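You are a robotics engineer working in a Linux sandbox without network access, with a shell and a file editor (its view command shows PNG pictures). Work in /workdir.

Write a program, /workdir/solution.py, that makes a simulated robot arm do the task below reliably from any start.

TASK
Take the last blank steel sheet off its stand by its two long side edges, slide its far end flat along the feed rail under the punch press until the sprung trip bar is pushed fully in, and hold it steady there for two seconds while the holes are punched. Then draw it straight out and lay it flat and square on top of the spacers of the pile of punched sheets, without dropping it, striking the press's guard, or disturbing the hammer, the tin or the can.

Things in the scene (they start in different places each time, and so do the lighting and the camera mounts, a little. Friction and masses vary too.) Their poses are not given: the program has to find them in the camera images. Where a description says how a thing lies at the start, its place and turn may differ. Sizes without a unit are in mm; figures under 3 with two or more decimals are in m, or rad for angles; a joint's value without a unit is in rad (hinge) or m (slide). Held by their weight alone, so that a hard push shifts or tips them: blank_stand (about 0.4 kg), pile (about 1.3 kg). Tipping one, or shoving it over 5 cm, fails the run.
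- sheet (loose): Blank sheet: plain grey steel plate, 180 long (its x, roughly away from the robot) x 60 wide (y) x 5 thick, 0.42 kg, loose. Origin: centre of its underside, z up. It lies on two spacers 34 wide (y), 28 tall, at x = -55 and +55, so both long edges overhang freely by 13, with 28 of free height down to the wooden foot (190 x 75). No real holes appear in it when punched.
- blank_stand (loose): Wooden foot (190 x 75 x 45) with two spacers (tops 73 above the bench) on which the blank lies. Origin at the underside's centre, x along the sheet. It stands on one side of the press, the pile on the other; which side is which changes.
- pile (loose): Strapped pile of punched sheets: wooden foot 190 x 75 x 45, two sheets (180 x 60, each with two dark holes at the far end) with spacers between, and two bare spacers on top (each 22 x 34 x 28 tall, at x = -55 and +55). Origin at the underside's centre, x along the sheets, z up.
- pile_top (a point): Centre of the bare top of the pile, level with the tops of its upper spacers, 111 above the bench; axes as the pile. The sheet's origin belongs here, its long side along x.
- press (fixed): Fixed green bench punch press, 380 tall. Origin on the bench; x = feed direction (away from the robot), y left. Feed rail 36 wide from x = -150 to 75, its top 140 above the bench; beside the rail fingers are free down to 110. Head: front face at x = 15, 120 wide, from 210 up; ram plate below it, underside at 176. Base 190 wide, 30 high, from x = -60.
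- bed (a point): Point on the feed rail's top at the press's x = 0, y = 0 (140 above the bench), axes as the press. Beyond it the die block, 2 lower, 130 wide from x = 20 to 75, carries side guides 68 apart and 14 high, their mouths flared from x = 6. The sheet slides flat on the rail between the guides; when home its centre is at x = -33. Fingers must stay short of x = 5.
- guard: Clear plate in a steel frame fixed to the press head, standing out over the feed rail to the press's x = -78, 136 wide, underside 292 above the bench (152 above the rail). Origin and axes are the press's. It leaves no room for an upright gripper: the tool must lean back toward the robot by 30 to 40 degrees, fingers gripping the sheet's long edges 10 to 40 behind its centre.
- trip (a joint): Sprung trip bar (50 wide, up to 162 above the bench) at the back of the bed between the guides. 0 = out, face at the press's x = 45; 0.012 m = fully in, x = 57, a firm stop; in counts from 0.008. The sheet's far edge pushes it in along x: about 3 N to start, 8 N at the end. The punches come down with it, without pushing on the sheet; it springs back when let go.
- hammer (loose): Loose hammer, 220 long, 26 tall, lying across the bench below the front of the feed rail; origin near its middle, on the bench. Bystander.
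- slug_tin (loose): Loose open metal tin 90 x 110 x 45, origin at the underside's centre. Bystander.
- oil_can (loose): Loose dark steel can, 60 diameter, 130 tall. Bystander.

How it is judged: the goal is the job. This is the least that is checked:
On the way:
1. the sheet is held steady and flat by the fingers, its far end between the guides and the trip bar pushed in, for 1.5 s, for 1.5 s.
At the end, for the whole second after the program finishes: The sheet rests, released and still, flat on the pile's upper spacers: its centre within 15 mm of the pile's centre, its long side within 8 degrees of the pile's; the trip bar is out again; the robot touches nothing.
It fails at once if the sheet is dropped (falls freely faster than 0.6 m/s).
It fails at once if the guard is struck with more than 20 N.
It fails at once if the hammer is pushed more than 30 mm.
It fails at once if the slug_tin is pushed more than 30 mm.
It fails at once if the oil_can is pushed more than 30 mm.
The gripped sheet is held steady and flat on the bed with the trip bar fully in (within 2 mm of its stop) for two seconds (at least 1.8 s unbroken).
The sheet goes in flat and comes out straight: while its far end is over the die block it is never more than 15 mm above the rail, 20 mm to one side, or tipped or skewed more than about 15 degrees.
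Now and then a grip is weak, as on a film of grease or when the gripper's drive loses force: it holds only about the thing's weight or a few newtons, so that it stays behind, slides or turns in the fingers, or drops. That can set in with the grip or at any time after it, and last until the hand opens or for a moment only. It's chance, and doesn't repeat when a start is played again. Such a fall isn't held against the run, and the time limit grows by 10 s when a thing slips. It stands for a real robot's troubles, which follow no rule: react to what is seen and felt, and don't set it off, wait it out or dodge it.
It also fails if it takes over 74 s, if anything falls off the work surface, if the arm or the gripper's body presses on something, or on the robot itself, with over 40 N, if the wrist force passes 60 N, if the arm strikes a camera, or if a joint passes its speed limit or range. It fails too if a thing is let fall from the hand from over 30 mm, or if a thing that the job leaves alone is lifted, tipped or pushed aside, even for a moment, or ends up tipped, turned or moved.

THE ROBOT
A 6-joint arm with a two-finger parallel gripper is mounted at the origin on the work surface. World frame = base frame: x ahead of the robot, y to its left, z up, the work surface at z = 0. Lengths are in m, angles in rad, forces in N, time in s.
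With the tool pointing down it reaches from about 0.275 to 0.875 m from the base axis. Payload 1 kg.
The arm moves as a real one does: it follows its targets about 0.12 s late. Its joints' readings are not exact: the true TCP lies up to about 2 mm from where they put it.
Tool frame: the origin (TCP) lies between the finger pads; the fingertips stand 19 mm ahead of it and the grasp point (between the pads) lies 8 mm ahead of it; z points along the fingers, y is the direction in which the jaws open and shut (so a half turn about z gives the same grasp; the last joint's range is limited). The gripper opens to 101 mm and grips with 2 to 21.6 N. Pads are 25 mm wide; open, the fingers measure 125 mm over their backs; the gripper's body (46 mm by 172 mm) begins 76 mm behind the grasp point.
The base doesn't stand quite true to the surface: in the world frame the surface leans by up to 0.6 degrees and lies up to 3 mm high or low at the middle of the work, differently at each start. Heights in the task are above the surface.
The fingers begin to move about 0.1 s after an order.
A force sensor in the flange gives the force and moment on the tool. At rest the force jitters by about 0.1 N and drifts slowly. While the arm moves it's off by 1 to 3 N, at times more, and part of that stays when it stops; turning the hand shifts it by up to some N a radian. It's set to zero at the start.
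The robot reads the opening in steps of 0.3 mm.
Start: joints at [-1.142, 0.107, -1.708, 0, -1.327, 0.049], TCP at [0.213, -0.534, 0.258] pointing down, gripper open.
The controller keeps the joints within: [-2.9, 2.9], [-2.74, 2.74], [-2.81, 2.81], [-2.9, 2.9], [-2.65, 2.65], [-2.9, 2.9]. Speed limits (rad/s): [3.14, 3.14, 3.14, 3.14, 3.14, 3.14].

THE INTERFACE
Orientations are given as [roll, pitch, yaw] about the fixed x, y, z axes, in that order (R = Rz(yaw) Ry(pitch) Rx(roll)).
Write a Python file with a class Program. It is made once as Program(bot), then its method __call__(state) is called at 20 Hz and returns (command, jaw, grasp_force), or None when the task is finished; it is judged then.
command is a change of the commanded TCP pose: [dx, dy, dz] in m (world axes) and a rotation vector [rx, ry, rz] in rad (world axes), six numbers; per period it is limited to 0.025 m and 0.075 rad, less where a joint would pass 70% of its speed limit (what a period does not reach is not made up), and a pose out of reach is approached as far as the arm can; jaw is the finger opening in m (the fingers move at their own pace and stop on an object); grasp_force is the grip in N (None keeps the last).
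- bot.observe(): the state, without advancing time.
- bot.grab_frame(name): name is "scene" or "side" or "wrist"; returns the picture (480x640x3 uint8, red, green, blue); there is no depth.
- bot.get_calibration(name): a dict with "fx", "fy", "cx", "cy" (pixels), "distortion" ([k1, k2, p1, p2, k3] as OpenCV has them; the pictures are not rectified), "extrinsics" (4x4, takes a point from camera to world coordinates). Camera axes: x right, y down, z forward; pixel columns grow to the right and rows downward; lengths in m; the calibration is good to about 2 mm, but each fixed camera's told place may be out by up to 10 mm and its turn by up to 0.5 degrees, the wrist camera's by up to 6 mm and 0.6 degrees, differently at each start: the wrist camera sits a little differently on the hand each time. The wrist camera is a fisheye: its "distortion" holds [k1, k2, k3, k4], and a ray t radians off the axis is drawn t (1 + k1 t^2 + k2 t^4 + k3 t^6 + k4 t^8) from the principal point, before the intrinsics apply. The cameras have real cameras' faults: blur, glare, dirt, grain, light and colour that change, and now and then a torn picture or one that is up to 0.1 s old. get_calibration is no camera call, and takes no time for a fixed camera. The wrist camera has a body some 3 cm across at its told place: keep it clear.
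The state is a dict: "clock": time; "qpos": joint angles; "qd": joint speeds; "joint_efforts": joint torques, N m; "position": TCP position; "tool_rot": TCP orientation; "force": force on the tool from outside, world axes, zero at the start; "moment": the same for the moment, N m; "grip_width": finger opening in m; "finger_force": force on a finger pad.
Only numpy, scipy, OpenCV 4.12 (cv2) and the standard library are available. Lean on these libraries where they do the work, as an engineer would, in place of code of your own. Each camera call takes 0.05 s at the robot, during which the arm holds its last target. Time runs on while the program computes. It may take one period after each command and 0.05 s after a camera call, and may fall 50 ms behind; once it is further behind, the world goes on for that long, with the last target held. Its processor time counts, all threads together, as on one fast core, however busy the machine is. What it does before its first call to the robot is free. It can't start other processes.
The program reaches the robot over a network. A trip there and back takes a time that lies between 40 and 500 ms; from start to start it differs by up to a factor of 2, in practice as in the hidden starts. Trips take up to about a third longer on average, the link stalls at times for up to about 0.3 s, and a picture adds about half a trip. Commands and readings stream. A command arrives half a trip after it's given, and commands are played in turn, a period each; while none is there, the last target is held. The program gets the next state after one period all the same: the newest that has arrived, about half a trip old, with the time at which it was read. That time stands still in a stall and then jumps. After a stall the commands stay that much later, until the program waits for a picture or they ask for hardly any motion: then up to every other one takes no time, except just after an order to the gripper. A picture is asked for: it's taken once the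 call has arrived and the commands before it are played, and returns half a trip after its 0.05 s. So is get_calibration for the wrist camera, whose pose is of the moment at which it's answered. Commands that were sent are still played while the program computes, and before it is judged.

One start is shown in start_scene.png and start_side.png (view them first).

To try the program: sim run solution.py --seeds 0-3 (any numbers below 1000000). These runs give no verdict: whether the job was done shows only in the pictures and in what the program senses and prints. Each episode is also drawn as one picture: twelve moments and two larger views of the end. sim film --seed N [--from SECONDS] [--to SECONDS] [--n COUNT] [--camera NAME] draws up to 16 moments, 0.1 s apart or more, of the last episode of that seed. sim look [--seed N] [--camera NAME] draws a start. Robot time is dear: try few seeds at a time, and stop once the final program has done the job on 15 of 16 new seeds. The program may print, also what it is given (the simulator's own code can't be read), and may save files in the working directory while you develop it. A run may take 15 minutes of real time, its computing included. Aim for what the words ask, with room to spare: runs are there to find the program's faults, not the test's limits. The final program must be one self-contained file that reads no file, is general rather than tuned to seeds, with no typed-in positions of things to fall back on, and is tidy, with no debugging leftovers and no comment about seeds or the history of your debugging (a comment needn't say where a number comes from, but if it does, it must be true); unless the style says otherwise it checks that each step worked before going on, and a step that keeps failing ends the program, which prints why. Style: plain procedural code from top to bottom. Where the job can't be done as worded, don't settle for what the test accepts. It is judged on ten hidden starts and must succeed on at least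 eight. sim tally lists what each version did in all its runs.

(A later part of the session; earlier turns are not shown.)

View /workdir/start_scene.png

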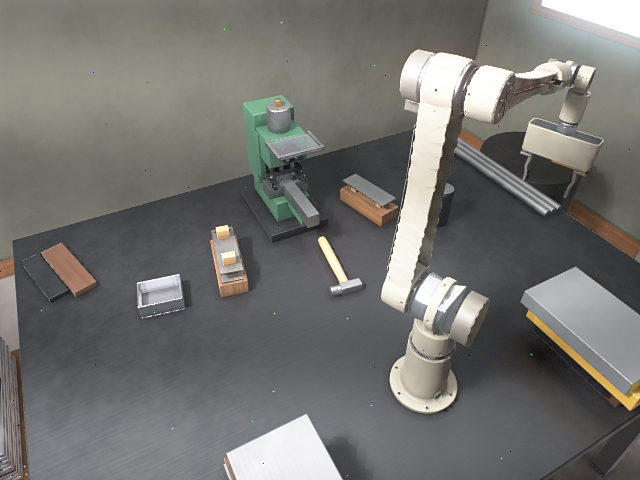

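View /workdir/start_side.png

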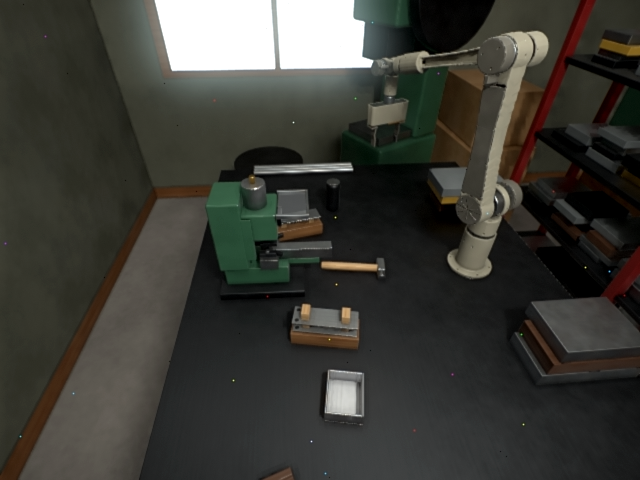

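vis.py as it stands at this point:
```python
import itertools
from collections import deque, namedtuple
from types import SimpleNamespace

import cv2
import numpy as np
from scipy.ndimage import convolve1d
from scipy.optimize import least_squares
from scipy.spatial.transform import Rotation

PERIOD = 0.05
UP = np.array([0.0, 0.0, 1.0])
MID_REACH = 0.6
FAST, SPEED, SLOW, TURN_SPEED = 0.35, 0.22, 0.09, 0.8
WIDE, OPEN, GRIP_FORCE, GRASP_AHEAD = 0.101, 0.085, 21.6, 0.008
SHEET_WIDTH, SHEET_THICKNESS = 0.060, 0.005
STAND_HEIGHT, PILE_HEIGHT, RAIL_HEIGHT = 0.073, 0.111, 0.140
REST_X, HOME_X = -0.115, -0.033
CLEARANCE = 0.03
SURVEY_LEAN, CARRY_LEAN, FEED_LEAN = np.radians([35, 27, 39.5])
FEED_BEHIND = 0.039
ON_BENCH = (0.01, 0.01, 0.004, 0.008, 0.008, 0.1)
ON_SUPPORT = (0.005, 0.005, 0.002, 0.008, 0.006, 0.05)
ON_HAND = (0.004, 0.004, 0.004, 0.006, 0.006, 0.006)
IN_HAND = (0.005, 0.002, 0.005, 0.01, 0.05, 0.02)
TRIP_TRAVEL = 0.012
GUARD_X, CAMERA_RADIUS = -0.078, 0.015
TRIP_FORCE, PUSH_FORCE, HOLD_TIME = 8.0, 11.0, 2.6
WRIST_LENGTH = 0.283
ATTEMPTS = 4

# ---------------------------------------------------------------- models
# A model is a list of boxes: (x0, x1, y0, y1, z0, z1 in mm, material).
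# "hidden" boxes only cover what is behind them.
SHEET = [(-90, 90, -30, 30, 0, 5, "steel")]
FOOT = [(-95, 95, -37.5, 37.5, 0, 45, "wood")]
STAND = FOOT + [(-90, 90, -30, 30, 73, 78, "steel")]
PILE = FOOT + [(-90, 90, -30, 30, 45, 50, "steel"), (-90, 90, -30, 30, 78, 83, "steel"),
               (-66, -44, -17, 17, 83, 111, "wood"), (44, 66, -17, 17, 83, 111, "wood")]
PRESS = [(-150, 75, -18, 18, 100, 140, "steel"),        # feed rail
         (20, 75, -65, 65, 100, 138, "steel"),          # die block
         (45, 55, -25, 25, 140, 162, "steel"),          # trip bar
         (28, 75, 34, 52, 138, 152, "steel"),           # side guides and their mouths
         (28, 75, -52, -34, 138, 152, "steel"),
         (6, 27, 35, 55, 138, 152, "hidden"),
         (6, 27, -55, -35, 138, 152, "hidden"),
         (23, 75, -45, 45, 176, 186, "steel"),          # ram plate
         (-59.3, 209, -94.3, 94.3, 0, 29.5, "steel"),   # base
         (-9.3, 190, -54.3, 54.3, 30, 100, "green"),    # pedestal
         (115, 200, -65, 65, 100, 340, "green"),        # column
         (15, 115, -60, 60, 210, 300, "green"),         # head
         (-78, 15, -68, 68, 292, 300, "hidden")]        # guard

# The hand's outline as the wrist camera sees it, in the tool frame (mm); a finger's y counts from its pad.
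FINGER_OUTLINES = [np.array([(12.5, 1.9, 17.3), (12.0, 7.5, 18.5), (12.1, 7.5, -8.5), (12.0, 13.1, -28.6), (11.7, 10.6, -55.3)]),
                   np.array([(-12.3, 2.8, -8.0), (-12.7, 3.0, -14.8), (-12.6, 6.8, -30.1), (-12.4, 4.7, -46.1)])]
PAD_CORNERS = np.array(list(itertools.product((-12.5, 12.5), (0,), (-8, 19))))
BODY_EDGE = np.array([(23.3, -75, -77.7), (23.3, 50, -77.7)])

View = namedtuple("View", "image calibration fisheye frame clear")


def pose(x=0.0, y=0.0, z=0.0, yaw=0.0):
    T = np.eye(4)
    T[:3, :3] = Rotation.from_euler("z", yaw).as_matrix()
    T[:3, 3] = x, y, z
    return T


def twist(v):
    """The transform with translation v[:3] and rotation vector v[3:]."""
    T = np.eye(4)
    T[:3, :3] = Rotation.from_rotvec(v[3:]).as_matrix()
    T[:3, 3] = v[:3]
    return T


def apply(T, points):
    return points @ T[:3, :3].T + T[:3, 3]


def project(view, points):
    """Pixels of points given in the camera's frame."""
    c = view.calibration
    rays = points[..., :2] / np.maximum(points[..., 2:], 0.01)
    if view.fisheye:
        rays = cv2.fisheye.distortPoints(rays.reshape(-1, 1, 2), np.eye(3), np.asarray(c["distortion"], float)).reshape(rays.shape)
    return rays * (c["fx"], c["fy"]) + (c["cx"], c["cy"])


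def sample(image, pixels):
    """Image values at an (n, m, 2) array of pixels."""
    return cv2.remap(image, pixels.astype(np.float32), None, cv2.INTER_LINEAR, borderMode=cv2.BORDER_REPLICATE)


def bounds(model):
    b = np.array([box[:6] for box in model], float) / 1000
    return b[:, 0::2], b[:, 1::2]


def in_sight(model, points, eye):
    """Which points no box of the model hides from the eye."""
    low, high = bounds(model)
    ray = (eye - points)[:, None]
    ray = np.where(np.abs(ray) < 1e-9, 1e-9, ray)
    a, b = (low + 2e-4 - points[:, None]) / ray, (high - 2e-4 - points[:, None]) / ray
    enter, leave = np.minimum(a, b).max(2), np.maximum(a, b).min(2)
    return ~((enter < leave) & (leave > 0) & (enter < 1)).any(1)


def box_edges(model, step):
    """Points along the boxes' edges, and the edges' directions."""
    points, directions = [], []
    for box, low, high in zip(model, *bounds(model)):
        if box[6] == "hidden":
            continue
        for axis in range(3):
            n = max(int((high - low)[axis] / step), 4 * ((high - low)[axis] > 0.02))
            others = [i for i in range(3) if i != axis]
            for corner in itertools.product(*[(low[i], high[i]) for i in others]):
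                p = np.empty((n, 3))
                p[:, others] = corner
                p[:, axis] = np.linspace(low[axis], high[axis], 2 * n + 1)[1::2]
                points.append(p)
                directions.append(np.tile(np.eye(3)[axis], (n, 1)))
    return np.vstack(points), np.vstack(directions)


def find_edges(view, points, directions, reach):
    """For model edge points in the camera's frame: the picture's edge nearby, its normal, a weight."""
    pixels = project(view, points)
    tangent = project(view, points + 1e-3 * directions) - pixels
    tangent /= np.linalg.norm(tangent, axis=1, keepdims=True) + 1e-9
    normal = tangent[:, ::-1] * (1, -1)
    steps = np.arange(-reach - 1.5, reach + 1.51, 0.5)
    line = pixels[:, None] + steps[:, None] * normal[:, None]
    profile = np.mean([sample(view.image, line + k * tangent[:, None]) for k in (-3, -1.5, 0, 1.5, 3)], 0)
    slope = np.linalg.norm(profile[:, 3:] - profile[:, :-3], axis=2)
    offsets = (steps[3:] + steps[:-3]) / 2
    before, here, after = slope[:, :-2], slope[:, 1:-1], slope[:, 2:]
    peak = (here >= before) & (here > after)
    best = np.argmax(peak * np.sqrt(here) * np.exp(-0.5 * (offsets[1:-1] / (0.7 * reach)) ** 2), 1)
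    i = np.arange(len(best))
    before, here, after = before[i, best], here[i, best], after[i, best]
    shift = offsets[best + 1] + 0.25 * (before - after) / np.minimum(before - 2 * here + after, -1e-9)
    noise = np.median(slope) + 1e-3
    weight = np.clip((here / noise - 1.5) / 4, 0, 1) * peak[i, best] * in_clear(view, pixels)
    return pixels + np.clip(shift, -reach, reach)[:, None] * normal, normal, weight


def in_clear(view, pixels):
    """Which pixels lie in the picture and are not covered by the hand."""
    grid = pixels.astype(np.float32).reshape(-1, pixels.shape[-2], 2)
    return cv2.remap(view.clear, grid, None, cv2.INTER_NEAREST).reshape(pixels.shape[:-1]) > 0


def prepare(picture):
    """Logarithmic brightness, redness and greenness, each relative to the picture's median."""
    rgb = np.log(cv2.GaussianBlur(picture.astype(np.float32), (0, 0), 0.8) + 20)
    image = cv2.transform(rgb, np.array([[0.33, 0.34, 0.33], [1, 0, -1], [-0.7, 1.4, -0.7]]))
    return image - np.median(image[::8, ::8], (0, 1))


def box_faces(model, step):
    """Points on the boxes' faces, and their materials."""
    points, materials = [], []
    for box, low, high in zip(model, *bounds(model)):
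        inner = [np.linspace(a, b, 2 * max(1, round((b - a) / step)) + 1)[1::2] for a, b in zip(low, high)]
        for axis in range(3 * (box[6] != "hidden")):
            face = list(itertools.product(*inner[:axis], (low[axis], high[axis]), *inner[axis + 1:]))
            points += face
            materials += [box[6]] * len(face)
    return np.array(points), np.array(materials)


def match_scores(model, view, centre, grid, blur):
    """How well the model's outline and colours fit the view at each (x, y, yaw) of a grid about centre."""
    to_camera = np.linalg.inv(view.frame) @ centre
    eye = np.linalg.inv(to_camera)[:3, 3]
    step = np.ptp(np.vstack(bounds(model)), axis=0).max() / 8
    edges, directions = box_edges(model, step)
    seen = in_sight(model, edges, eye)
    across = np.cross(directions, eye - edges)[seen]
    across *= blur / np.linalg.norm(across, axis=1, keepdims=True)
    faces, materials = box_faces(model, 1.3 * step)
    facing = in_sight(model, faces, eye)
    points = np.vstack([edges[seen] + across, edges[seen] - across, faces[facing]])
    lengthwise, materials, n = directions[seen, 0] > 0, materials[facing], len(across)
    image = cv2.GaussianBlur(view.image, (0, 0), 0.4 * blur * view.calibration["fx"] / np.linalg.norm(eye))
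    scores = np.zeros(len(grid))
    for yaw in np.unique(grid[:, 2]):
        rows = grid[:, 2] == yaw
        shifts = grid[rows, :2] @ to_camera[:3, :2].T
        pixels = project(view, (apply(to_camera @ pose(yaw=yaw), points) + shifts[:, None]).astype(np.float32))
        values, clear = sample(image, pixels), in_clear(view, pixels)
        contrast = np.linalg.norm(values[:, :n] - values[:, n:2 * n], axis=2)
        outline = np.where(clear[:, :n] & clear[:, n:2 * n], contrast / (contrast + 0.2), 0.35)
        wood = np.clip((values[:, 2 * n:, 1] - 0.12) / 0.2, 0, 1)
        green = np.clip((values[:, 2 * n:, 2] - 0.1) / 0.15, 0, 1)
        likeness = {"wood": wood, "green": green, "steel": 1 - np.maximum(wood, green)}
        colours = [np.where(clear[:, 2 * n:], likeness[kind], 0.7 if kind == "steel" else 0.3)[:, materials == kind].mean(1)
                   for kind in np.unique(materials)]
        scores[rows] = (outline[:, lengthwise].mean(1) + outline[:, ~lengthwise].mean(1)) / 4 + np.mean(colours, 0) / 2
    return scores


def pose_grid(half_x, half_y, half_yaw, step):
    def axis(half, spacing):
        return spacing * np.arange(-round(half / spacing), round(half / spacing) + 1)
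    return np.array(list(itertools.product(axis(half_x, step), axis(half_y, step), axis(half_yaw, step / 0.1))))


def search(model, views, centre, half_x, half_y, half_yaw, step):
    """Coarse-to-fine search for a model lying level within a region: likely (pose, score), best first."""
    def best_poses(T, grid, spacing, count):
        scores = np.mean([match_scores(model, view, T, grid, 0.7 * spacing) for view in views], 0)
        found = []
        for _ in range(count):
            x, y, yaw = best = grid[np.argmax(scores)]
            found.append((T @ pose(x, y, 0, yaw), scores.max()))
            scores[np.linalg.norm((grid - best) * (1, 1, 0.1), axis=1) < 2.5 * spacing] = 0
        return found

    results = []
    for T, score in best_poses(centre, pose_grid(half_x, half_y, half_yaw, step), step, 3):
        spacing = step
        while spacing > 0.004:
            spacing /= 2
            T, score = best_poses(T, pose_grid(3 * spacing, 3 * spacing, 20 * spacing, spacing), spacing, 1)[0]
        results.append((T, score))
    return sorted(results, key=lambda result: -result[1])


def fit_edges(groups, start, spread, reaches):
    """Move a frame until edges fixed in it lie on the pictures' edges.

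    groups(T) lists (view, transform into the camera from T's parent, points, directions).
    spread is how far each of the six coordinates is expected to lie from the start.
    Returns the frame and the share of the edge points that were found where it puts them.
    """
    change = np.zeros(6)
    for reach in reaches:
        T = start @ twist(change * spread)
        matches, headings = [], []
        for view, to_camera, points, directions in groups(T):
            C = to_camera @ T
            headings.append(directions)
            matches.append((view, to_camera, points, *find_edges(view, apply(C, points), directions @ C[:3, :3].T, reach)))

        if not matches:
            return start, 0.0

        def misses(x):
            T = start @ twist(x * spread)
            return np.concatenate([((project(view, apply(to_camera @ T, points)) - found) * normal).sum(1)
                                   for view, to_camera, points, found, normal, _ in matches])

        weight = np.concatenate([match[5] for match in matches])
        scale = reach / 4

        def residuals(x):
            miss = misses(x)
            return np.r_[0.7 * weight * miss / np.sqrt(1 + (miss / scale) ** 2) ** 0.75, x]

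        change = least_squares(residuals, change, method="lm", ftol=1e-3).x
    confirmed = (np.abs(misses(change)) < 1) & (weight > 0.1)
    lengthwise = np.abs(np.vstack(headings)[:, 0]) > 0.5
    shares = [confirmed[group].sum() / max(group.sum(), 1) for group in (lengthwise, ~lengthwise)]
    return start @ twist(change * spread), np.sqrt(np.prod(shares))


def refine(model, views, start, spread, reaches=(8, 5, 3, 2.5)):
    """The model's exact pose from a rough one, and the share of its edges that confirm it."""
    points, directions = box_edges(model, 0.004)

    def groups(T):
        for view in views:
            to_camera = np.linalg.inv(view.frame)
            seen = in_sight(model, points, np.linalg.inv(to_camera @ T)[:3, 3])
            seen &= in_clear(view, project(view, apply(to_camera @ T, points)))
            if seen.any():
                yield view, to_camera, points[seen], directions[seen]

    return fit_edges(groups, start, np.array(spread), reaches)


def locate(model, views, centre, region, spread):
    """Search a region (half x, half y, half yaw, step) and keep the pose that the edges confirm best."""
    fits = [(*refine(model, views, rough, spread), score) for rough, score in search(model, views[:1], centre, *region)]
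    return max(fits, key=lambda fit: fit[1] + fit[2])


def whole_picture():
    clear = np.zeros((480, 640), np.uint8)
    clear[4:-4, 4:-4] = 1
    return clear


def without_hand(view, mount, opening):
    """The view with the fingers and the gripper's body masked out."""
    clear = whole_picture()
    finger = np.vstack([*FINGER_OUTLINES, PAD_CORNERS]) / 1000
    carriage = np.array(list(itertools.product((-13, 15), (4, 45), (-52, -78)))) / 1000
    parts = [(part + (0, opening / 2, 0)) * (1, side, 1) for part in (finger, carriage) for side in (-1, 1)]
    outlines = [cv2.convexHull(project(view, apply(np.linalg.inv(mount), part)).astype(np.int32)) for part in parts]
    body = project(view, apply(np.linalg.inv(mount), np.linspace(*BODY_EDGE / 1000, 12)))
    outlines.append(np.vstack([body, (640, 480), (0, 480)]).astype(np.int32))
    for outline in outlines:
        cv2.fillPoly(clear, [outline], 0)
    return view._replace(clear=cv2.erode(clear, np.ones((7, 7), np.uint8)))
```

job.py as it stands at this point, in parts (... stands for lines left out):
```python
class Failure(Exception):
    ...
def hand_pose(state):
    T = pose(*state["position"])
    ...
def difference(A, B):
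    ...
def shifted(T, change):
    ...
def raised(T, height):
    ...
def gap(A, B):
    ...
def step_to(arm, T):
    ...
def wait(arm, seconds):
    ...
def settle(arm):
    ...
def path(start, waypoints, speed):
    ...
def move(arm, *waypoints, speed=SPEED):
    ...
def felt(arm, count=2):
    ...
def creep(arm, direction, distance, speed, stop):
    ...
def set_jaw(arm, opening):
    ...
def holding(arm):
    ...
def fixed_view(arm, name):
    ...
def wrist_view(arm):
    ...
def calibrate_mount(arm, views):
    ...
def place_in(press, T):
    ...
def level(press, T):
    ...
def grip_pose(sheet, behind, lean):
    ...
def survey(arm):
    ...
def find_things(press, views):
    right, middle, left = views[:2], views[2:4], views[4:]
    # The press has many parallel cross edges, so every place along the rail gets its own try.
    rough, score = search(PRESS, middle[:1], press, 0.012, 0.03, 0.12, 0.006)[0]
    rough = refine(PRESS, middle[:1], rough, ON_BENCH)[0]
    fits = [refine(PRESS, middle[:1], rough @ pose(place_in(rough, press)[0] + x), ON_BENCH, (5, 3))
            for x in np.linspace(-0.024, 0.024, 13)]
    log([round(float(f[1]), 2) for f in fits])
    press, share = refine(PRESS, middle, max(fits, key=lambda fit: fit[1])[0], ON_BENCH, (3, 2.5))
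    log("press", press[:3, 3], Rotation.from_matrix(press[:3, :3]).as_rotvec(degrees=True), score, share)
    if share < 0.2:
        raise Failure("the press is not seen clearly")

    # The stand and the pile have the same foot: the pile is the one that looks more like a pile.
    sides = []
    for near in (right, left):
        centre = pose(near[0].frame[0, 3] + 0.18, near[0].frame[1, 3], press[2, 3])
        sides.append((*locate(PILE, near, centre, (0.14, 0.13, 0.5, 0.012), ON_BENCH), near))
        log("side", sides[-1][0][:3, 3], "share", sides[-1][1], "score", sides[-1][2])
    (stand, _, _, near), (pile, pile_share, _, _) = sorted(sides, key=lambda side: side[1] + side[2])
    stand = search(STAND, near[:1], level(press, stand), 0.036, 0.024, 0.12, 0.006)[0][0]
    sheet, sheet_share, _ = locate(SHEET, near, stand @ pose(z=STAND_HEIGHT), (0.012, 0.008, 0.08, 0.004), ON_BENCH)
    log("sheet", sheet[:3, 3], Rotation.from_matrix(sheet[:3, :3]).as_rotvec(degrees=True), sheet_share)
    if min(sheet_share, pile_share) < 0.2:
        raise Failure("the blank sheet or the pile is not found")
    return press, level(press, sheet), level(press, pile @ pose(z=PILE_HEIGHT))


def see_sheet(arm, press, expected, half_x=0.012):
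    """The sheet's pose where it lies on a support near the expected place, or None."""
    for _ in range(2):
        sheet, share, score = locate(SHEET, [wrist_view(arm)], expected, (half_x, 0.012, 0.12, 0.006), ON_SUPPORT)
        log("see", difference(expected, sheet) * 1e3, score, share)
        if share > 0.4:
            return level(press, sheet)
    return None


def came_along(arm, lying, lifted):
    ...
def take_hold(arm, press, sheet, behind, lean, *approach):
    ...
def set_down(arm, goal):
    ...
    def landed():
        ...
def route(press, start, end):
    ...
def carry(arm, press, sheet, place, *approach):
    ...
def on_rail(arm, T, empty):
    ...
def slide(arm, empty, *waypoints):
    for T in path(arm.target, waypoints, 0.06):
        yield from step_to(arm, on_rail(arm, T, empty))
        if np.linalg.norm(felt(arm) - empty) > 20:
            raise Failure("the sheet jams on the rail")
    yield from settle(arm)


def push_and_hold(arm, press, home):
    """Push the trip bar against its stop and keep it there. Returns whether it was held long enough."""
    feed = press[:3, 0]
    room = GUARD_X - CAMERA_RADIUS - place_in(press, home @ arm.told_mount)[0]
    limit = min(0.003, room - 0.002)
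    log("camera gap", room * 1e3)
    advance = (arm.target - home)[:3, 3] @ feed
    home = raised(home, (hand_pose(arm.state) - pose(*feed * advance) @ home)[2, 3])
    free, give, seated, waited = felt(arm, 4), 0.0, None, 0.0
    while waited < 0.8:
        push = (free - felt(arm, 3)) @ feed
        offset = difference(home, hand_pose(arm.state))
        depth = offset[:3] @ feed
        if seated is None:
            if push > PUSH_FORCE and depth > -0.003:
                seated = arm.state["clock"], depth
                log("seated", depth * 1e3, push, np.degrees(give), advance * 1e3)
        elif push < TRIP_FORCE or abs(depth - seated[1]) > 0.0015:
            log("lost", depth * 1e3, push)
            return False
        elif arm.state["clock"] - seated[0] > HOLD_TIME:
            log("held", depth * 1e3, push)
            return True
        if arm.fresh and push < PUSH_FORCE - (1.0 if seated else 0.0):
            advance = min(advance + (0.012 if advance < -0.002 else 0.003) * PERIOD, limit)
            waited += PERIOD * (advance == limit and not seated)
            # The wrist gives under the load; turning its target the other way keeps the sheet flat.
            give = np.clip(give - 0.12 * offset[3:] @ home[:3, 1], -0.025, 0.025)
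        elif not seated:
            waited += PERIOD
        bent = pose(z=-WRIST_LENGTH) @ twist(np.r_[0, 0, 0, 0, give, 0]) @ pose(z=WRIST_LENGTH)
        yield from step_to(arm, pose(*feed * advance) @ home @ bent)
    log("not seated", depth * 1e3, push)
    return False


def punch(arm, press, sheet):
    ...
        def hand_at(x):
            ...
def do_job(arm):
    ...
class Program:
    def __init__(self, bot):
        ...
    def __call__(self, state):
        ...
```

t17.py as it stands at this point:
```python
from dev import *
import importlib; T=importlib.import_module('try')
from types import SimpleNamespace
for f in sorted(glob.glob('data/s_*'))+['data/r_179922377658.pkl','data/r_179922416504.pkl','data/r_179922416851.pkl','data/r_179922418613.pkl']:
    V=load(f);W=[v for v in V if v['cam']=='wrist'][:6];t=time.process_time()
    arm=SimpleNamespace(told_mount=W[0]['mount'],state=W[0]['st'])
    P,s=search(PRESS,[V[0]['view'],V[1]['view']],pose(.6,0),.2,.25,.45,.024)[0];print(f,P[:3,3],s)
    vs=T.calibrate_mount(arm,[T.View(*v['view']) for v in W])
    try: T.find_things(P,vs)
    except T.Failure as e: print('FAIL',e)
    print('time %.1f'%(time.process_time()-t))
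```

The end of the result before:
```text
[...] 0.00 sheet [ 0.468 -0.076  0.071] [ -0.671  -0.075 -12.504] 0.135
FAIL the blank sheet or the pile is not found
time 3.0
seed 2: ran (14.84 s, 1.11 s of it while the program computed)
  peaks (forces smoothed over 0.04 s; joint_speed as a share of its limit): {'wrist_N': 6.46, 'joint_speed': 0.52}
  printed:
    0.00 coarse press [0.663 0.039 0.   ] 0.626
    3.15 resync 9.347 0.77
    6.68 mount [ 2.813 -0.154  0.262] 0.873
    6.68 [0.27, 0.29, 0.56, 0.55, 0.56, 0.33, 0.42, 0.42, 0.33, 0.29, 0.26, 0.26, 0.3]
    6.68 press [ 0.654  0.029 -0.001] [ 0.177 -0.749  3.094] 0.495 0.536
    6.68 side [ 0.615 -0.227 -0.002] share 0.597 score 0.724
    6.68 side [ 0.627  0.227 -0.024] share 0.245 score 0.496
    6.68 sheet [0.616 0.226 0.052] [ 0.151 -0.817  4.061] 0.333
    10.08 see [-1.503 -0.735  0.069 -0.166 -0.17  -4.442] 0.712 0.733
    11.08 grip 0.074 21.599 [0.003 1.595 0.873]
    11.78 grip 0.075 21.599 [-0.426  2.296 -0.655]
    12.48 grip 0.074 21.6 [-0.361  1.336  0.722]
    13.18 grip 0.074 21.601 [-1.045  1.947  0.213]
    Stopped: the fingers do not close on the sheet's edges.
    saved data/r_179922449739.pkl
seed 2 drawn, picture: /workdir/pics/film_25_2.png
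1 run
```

```bash
cd /workdir; python3 - <<'E'
s=open('vis.py').read()
s=s.replace("def search(model, views, centre, half_x, half_y, half_yaw, step):","def search(model, views, centre, half_x, half_y, half_yaw, step, count=3):").replace("half_yaw, step), step, 3):","half_yaw, step), step, count):")
s=s.replace("(half x, half y, half yaw, step)","(the arguments of search)")
s=s.replace('''    fits = [(*refine(model, views, rough, spread), score) for rough, score in search(model, views[:1], centre, *region)]
    return max(fits, key=lambda fit: fit[1] + fit[2])
''','''    fits = [(*refine(model, [view], rough, spread), score) for rough, score in search(model, [view], centre, *region)]
    return max(fits, key=lambda fit: fit[1] + fit[2])
''').replace("def locate(model, views,","def locate(model, view,")
s=s.replace("    return start @ twist(change * spread), np.sqrt(np.prod(shares))","    plausible = abs(change[2]) < 3\n    return start @ twist(change * spread), np.sqrt(np.prod(shares)) * plausible")
s=s.replace("ON_BENCH = (0.01, 0.01, 0.004,","ON_BENCH = (0.01, 0.01, 0.003,")
open('vis.py','w').write(s)
s=open('job.py').read()
a=s.index("    # The stand and the pile have");b=s.index("def see_sheet")
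s=s[:a]+'''    # Either side may hold the stand: both are tried as both.
    stands, piles = [], []
    for sign, near in ((-1, right), (1, left)):
        inner, outer = press[1, 3] + sign * 0.16, sign * 0.42
        centre = pose(near[0].frame[0, 3] + 0.17, (inner + outer) / 2, press[2, 3])
        for model, fits in ((STAND, stands), (PILE, piles)):
            region = (0.13, abs(outer - inner) / 2, 0.4, 0.012, 5)
            fits.append(max((locate(model, view, centre, region, ON_BENCH) for view in near[:1]), key=lambda fit: fit[1]))
            log("side", sign, len(model), fits[-1][0][:3, 3], "share", fits[-1][1], "score", fits[-1][2])
    side = max((0, 1), key=lambda i: sum(stands[i][1:]) + sum(piles[1 - i][1:]))
    log("margin", abs(sum(stands[0][1:]) + sum(piles[1][1:]) - sum(stands[1][1:]) - sum(piles[0][1:])))
    pile, pile_share, _ = piles[1 - side]
    on_stand = level(press, stands[side][0]) @ pose(z=STAND_HEIGHT)
    sheet, sheet_share, _ = locate(SHEET, (right, left)[side][0], on_stand, (0.012, 0.008, 0.08, 0.004), ON_SUPPORT)
    log("sheet", sheet[:3, 3], Rotation.from_matrix(sheet[:3, :3]).as_rotvec(degrees=True), sheet_share)
    if min(sheet_share, pile_share) < 0.3:
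        raise Failure("the blank sheet or the pile is not found")
    return press, level(press, sheet), level(press, pile @ pose(z=PILE_HEIGHT))


'''+s[b:]
s=s.replace("locate(SHEET, [wrist_view(arm)]","locate(SHEET, wrist_view(arm)")
open('job.py','w').write(s)
E
cat vis.py job.py rec.py > try.py; sed -i "s#'data/r_179922418613.pkl'\]#'data/r_179922418613.pkl','data/r_179922449739.pkl']#" t17.py; python3 t17.py | grep -vE "mount|press|^0.00 \["| cut -c1-100
```

```text
data/s_179922424851.pkl [ 0.659 -0.03   0.   ] 0.5782792866230011
0.00 side -1 2 [ 0.653 -0.279 -0.   ] share 0.437 score 0.763
0.00 side -1 5 [ 0.665 -0.28   0.001] share 0.269 score 0.433
0.00 side 1 2 [0.614 0.235 0.004] share 0.511 score 0.747
0.00 side 1 5 [0.612 0.235 0.001] share 0.517 score 0.739
0.00 margin 0.495
0.00 sheet [ 0.654 -0.276  0.072] [-0.9   -0.123 -1.986] 0.624
time 3.6
data/s_179922424954.pkl [ 0.627 -0.014  0.   ] 0.6510608792304993
0.00 side -1 2 [ 0.527 -0.217 -0.002] share 0.703 score 0.794
0.00 side -1 5 [ 0.525 -0.217 -0.005] share 0.447 score 0.686
0.00 side 1 2 [0.505 0.25  0.   ] share 0.605 score 0.796
0.00 side 1 5 [ 0.459  0.249 -0.004] share 0.327 score 0.421
0.00 margin 0.29
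0.00 sheet [0.505 0.25  0.074] [-0.118 -0.072 -7.961] 0.95
time 3.6
data/s_179922425139.pkl [0.582 0.071 0.   ] 0.5306834727525711
0.00 side -1 2 [ 0.617 -0.317  0.001] share 0.421 score 0.783
0.00 side -1 5 [ 0.632 -0.332 -0.   ] share 0.191 score 0.511
0.00 side 1 2 [0.528 0.347 0.006] share 0.546 score 0.483
0.00 side 1 5 [0.528 0.348 0.001] share 0.599 score 0.538
0.00 margin 0.61
0.00 sheet [ 0.616 -0.317  0.074] [-0.146 -0.977  7.56 ] 0.451
time 3.8
data/s_179922425234.pkl [0.606 0.039 0.   ] 0.5861976444721222
0.00 side -1 2 [ 0.562 -0.258  0.005] share 0.479 score 0.577
0.00 side -1 5 [ 0.562 -0.259 -0.   ] share 0.545 score 0.542
0.00 side 1 2 [0.612 0.294 0.003] share 0.418 score 0.741
0.00 side 1 5 [0.622 0.295 0.005] share 0.263 score 0.444
0.00 margin 0.482
0.00 sheet [0.611 0.295 0.077] [-0.939  0.019  0.974] 0.653
time 3.6
data/s_179922426366.pkl [ 0.602 -0.066  0.   ] 0.5864353477954865
0.00 side -1 2 [ 0.502 -0.297 -0.003] share 0.22 score 0.63
0.00 side -1 5 [ 0.497 -0.295 -0.001] share 0.669 score 0.626
0.00 side 1 2 [ 0.555  0.225 -0.003] share 0.443 score 0.744
0.00 side 1 5 [ 0.516  0.219 -0.005] share 0.28 score 0.389
0.00 margin 0.963
0.00 sheet [0.554 0.225 0.071] [-1.195 -0.174  8.988] 0.801
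time 3.7
data/s_179922426390.pkl [ 0.711 -0.053  0.   ] 0.587909609079361
0.00 side -1 2 [ 0.562 -0.28  -0.   ] share 0.313 score 0.642
0.00 side -1 5 [ 0.517 -0.272 -0.003] share 0.421 score 0.64
0.00 side 1 2 [ 0.555  0.253 -0.003] share 0.719 score 0.777
0.00 side 1 5 [ 0.555  0.254 -0.007] share 0.338 score 0.534
0.00 margin 0.73
0.00 sheet [0.555 0.253 0.071] [-0.503  0.225  3.523] 0.89
time 3.7
data/s_179922426876.pkl [ 0.636 -0.039  0.   ] 0.5527841150760651
0.00 side -1 2 [ 0.538 -0.294 -0.002] share 0.486 score 0.779
0.00 side -1 5 [ 0.538 -0.294 -0.007] share 0.367 score 0.446
0.00 side 1 2 [0.613 0.293 0.002] share 0.417 score 0.773
0.00 side 1 5 [0.612 0.292 0.001] share 0.537 score 0.746
0.00 margin 0.545
0.00 sheet [ 0.538 -0.295  0.071] [-1.132  0.162 -0.585] 0.838
time 3.6
data/s_179922427210.pkl [ 0.675 -0.087  0.   ] 0.5754297971725464
0.00 side -1 2 [ 0.549 -0.361  0.001] share 0.489 score 0.626
0.00 side -1 5 [ 0.509 -0.36  -0.003] share 0.626 score 0.719
0.00 side 1 2 [ 0.504  0.237 -0.004] share 0.597 score 0.761
0.00 side 1 5 [ 0.488  0.201 -0.005] share 0.208 score 0.481
0.00 margin 0.899
0.00 sheet [0.504 0.237 0.069] [-1.015 -0.464  8.506] 0.976
time 3.7
data/s_179922427704.pkl [0.671 0.018 0.   ] 0.6612833738327026
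0.00 side -1 2 [ 0.609 -0.306 -0.001] share 0.436 score 0.775
0.00 side -1 5 [ 0.617 -0.31  -0.007] share 0.271 score 0.523
0.00 side 1 2 [0.517 0.254 0.006] share 0.877 score 0.71
0.00 side 1 5 [0.517 0.253 0.001] share 0.679 score 0.722
0.00 margin 0.23
0.00 sheet [ 0.61  -0.306  0.071] [ -0.593  -0.332 -13.   ] 0.804
time 3.7
data/s_179922427735.pkl [0.618 0.07  0.   ] 0.5624783337116241
0.00 side -1 2 [ 0.533 -0.3    0.004] share 0.343 score 0.689
0.00 side -1 5 [ 0.531 -0.298  0.002] share 0.492 score 0.694
0.00 side 1 2 [0.617 0.268 0.004] share 0.455 score 0.798
0.00 side 1 5 [0.63  0.266 0.003] share 0.349 score 0.479
0.00 margin 0.578
0.00 sheet [0.618 0.268 0.077] [-0.858 -1.019 -8.526] 0.714
time 3.8
data/s_179922428139.pkl [0.611 0.042 0.   ] 0.5511364042758942
0.00 side -1 2 [ 0.536 -0.318  0.   ] share 0.433 score 0.546
0.00 side -1 5 [ 0.532 -0.316 -0.001] share 0.554 score 0.51
0.00 side 1 2 [0.637 0.266 0.002] share 0.474 score 0.542
0.00 side 1 5 [ 0.652  0.266 -0.003] share 0.311 score 0.45
0.00 margin 0.341
0.00 sheet [0.637 0.266 0.074] [-0.304 -1.121  5.03 ] 0.813
time 3.8
data/s_179922428387.pkl [0.607 0.002 0.   ] 0.5315935015678406
0.00 side -1 2 [ 0.548 -0.256 -0.003] share 0.57 score 0.506
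0.00 side -1 5 [ 0.548 -0.257 -0.007] share 0.445 score 0.556
0.00 side 1 2 [0.552 0.239 0.   ] share 0.407 score 0.786
0.00 side 1 5 [ 0.559  0.236 -0.013] share 0.34 score 0.452
0.00 margin 0.327
0.00 sheet [0.551 0.239 0.073] [-0.453 -0.726 -7.788] 0.767
time 3.7
data/r_179922377658.pkl [0.619 0.076 0.   ] 0.6558533012866974
0.00 side -1 2 [ 0.602 -0.295 -0.001] share 0.442 score 0.797
0.00 side -1 5 [ 0.611 -0.31  -0.003] share 0.266 score 0.499
0.00 side 1 2 [0.542 0.324 0.004] share 0.599 score 0.734
0.00 side 1 5 [ 0.542  0.325 -0.001] share 0.582 score 0.756
0.00 margin 0.477
0.00 sheet [ 0.602 -0.295  0.072] [-1.11  -0.813 10.974] 0.673
time 3.8
data/r_179922416504.pkl [ 0.612 -0.039  0.   ] 0.5815196931362152
0.00 side -1 2 [ 0.581 -0.274  0.001] share 0.446 score 0.698
0.00 side -1 5 [ 0.576 -0.275 -0.001] share 0.501 score 0.446
0.00 side 1 2 [0.603 0.283 0.01 ] share 0.543 score 0.681
0.00 side 1 5 [0.604 0.284 0.004] share 0.555 score 0.618
0.00 margin 0.145
0.00 sheet [ 0.569 -0.276  0.074] [-0.365 -0.502  6.081] 0.505
time 3.9
data/r_179922416851.pkl [0.663 0.039 0.   ] 0.635409951210022
0.00 side -1 2 [ 0.618 -0.228  0.001] share 0.559 score 0.63
0.00 side -1 5 [ 0.617 -0.228 -0.003] share 0.445 score 0.684
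0.00 side 1 2 [0.606 0.232 0.001] share 0.663 score 0.769
0.00 side 1 5 [ 0.61   0.232 -0.005] share 0.33 score 0.505
0.00 margin 0.536
0.00 sheet [0.605 0.233 0.074] [ 0.122 -0.577  3.962] 0.945
time 3.8
data/r_179922418613.pkl [0.576 0.06  0.   ] 0.646611899137497
0.00 side -1 2 [ 0.613 -0.296 -0.002] share 0.454 score 0.756
0.00 side -1 5 [ 0.628 -0.306 -0.004] share 0.273 score 0.5
0.00 side 1 2 [0.558 0.281 0.005] share 0.443 score 0.584
0.00 side 1 5 [ 0.503  0.279 -0.   ] share 0.678 score 0.774
0.00 margin 0.863
0.00 sheet [ 0.613 -0.296  0.07 ] [-0.764  0.053  4.575] 0.631
time 3.8
data/r_179922449739.pkl [0.663 0.039 0.   ] 0.635409951210022
0.00 side -1 2 [ 0.618 -0.226  0.001] share 0.497 score 0.616
0.00 side -1 5 [ 0.615 -0.227 -0.002] share 0.599 score 0.719
0.00 side 1 2 [0.605 0.232 0.   ] share 0.535 score 0.773
0.00 side 1 5 [ 0.619  0.233 -0.004] share 0.243 score 0.494
0.00 margin 0.777
0.00 sheet [0.605 0.233 0.074] [ 0.139 -0.8    4.052] 0.767
time 3.6
```

```bash
cd /workdir; python3 - <<'E'
s=open('job.py').read()
s=s.replace("key=lambda i: sum(stands[i][1:]) + sum(piles[1 - i][1:]))","key=lambda i: stands[i][2] + sum(piles[1 - i][1:]))")
s=s.replace("abs(sum(stands[0][1:]) + sum(piles[1][1:]) - sum(stands[1][1:]) - sum(piles[0][1:]))","abs(stands[0][2] + sum(piles[1][1:]) - stands[1][2] - sum(piles[0][1:]))")
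s=s.replace("fits.append(max((locate(model, view, centre, region, ON_BENCH) for view in near[:1]), key=lambda fit: fit[1]))","fits.append(locate(model, near[0], centre, region, ON_BENCH))")
open('job.py','w').write(s)
e=open('exp.py').read();open('exptail.py','w').write(e[e.rindex('def push_and_hold'):])
E
cat vis.py job.py rec.py > try.py; cat try.py exptail.py > exp.py; sim run exp.py --seeds 2 | tail -n +12
```

```text
    6.80 side 1 5 [ 0.619  0.233 -0.004] share 0.242 score 0.495
    6.80 margin 0.733
    6.80 sheet [0.605 0.233 0.074] [ 0.155 -0.625  4.051] 0.78
    10.97 see [-2.696  0.085 -0.299 -0.077 -0.805  1.65 ] 0.767 0.985
    11.99 grip 0.06 21.6 [-0.37   1.649  0.56 ]
    12.79 in hand [-0.421 -0.35  -0.508  0.031 -3.587 -0.702] 0.939
    16.32 touch True 1.789 2.647
    16.98 see [ 1.263 -0.148  1.792 -0.628 -2.398  1.109] 0.73 0.781
    18.50 see [-0.724  0.734 -0.398 -0.248 -0.631 -2.284] 0.772 0.671
    19.68 grip 0.06 21.6 [-1.116  2.221  0.481]
    19.68 press again [-0.04   0.611 -0.105 -4.828 -1.742 -0.866] 0.539
    21.70 adv -14.20 depth -16.16 push 0.2 Fz 0.1 give 0.00 qd 0.003
    21.85 adv -12.40 depth -15.15 push 0.2 Fz -0.3 give 0.00 qd 0.035
    22.00 adv -10.60 depth -13.30 push -0.2 Fz -0.4 give -0.01 qd 0.035
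    22.15 adv -8.80 depth -11.79 push 2.1 Fz 1.2 give 0.03 qd 0.040
    22.30 adv -7.00 depth -9.75 push 2.5 Fz 1.4 give 0.09 qd 0.034
    22.45 adv -5.20 depth -7.65 push 2.5 Fz 1.3 give 0.12 qd 0.035
    22.60 adv -3.40 depth -5.87 push 3.4 Fz 1.4 give 0.16 qd 0.033
    22.75 adv -2.70 depth -4.06 push 4.4 Fz 2.5 give 0.23 qd 0.033
    22.90 adv -2.55 depth -2.59 push 5.0 Fz 2.8 give 0.30 qd 0.006
    23.05 adv -2.40 depth -2.28 push 5.3 Fz 3.0 give 0.37 qd 0.007
    23.20 adv -2.25 depth -2.07 push 5.3 Fz 3.1 give 0.43 qd 0.006
    23.35 adv -2.10 depth -1.85 push 5.3 Fz 3.0 give 0.49 qd 0.007
    23.50 adv -1.95 depth -1.63 push 5.6 Fz 3.0 give 0.55 qd 0.005
    23.65 adv -1.80 depth -1.42 push 5.7 Fz 3.0 give 0.61 qd 0.006
    23.80 adv -1.65 depth -1.21 push 5.6 Fz 3.2 give 0.66 qd 0.006
    23.95 adv -1.50 depth -1.00 push 6.0 Fz 3.1 give 0.72 qd 0.005
    24.10 adv -1.35 depth -0.79 push 5.8 Fz 2.9 give 0.77 qd 0.008
    24.24 adv -1.20 depth -0.59 push 5.9 Fz 3.0 give 0.82 qd 0.005
    24.40 adv -1.05 depth -0.38 push 6.1 Fz 3.1 give 0.88 qd 0.005
    24.55 adv -0.90 depth -0.20 push 5.9 Fz 3.0 give 0.93 qd 0.005
    24.70 adv -0.75 depth 0.00 push 6.0 Fz 2.9 give 0.98 qd 0.006
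    24.85 adv -0.60 depth 0.20 push 6.3 Fz 2.8 give 1.04 qd 0.004
    25.00 adv -0.45 depth 0.41 push 6.2 Fz 3.0 give 1.07 qd 0.005
    25.15 adv -0.30 depth 0.61 push 6.3 Fz 2.7 give 1.07 qd 0.005
    25.30 adv -0.15 depth 0.77 push 6.5 Fz 2.5 give 1.08 qd 0.006
    25.45 adv -0.00 depth 0.92 push 6.6 Fz 2.6 give 1.08 qd 0.003
    25.60 adv 0.15 depth 1.06 push 6.8 Fz 2.8 give 1.09 qd 0.004
    25.75 adv 0.30 depth 1.20 push 6.9 Fz 2.9 give 1.09 qd 0.003
    25.90 adv 0.45 depth 1.35 push 6.7 Fz 3.0 give 1.09 qd 0.004
    26.05 adv 0.60 depth 1.49 push 6.6 Fz 2.9 give 1.09 qd 0.003
    26.20 adv 0.75 depth 1.63 push 6.7 Fz 2.9 give 1.09 qd 0.003
    26.35 adv 0.90 depth 1.77 push 6.9 Fz 3.1 give 1.09 qd 0.004
    26.50 adv 1.05 depth 1.91 push 7.0 Fz 2.8 give 1.10 qd 0.003
    26.65 adv 1.20 depth 2.06 push 7.0 Fz 2.9 give 1.10 qd 0.002
    26.80 adv 1.35 depth 2.20 push 7.2 Fz 3.0 give 1.10 qd 0.003
    26.95 adv 1.50 depth 2.34 push 7.2 Fz 3.2 give 1.10 qd 0.003
    27.10 adv 1.65 depth 2.48 push 7.3 Fz 3.1 give 1.11 qd 0.006
    27.25 adv 1.80 depth 2.63 push 7.5 Fz 3.1 give 1.11 qd 0.005
    27.40 adv 1.95 depth 2.77 push 7.5 Fz 3.2 give 1.11 qd 0.002
    27.55 adv 2.10 depth 2.91 push 7.6 Fz 3.3 give 1.12 qd 0.003
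    27.70 adv 2.25 depth 3.05 push 7.7 Fz 3.4 give 1.12 qd 0.004
    27.85 adv 2.40 depth 3.20 push 7.6 Fz 3.4 give 1.12 qd 0.004
    28.00 adv 2.55 depth 3.34 push 7.8 Fz 3.4 give 1.12 qd 0.005
    28.15 adv 2.70 depth 3.48 push 7.9 Fz 3.4 give 1.13 qd 0.003
    28.30 adv 2.85 depth 3.62 push 7.8 Fz 3.5 give 1.13 qd 0.004
    28.45 adv 3.00 depth 3.76 push 7.9 Fz 3.5 give 1.13 qd 0.003
    28.60 adv 3.05 depth 3.90 push 8.0 Fz 3.8 give 1.13 qd 0.004
    28.75 adv 3.05 depth 4.03 push 7.8 Fz 3.7 give 1.13 qd 0.003
    28.90 adv 3.05 depth 4.04 push 7.9 Fz 3.8 give 1.13 qd 0.003
    29.05 adv 3.05 depth 4.04 push 7.9 Fz 3.8 give 1.13 qd 0.002
    29.20 adv 3.05 depth 4.04 push 7.8 Fz 3.9 give 1.13 qd 0.003
    29.35 adv 3.00 depth 4.04 push 8.0 Fz 3.7 give 1.13 qd 0.004
    29.50 adv 2.92 depth 4.04 push 7.8 Fz 3.7 give 1.13 qd 0.004
    29.65 adv 2.85 depth 4.04 push 7.9 Fz 4.0 give 1.13 qd 0.004
    29.80 adv 2.77 depth 4.04 push 7.8 Fz 3.6 give 1.13 qd 0.003
    29.95 adv 2.70 depth 4.04 push 7.9 Fz 3.8 give 1.13 qd 0.004
    30.10 adv 2.62 depth 4.04 push 7.9 Fz 3.9 give 1.13 qd 0.001
    30.25 adv 2.55 depth 4.04 push 7.9 Fz 3.7 give 1.13 qd 0.003
    30.40 adv 2.47 depth 4.04 push 7.8 Fz 3.7 give 1.13 qd 0.004
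    30.55 adv 2.40 depth 4.04 push 7.8 Fz 3.7 give 1.13 qd 0.002
    30.70 adv 2.32 depth 4.03 push 7.7 Fz 3.4 give 1.13 qd 0.004
    30.85 adv 2.25 depth 4.03 push 7.4 Fz 3.1 give 1.12 qd 0.003
    31.00 adv 2.17 depth 4.03 push 6.8 Fz 2.8 give 1.11 qd 0.003
    31.15 adv 2.10 depth 4.03 push 6.6 Fz 2.4 give 1.10 qd 0.004
    31.30 adv 2.02 depth 4.03 push 6.2 Fz 2.1 give 1.09 qd 0.002
    31.45 adv 1.95 depth 4.03 push 5.9 Fz 1.5 give 1.07 qd 0.004
    31.60 adv 1.87 depth 3.99 push 5.6 Fz 1.4 give 1.06 qd 0.003
    31.75 adv 1.80 depth 3.91 push 5.3 Fz 1.6 give 1.05 qd 0.003
    31.90 adv 1.72 depth 3.83 push 5.3 Fz 1.5 give 1.05 qd 0.002
    32.05 adv 1.65 depth 3.74 push 5.5 Fz 1.4 give 1.05 qd 0.003
    32.20 adv 1.57 depth 3.67 push 5.6 Fz 1.4 give 1.05 qd 0.004
    32.35 adv 1.50 depth 3.60 push 5.5 Fz 1.5 give 1.05 qd 0.001
    32.48 adv 1.42 depth 3.54 push 5.4 Fz 1.5 give 1.05 qd 0.003
    32.65 adv 1.35 depth 3.46 push 5.5 Fz 1.6 give 1.05 qd 0.002
    32.80 adv 1.27 depth 3.39 push 5.5 Fz 1.5 give 1.05 qd 0.003
    32.95 adv 1.20 depth 3.32 push 5.4 Fz 1.4 give 1.05 qd 0.003
    33.10 adv 1.12 depth 3.25 push 5.5 Fz 1.5 give 1.05 qd 0.002
    33.25 adv 1.05 depth 3.18 push 5.3 Fz 1.5 give 1.05 qd 0.004
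    33.40 adv 0.97 depth 3.11 push 5.2 Fz 1.5 give 1.04 qd 0.002
    33.55 adv 0.90 depth 3.03 push 5.2 Fz 1.4 give 1.04 qd 0.002
    33.70 adv 0.82 depth 2.96 push 5.2 Fz 1.5 give 1.04 qd 0.003
    33.85 adv 0.75 depth 2.89 push 5.1 Fz 1.4 give 1.04 qd 0.004
    34.00 adv 0.67 depth 2.81 push 5.2 Fz 1.4 give 1.04 qd 0.003
    Stopped: exp.
    saved data/r_179922463229.pkl
seed 2 drawn, picture: /workdir/pics/film_26_2.png
1 run
```

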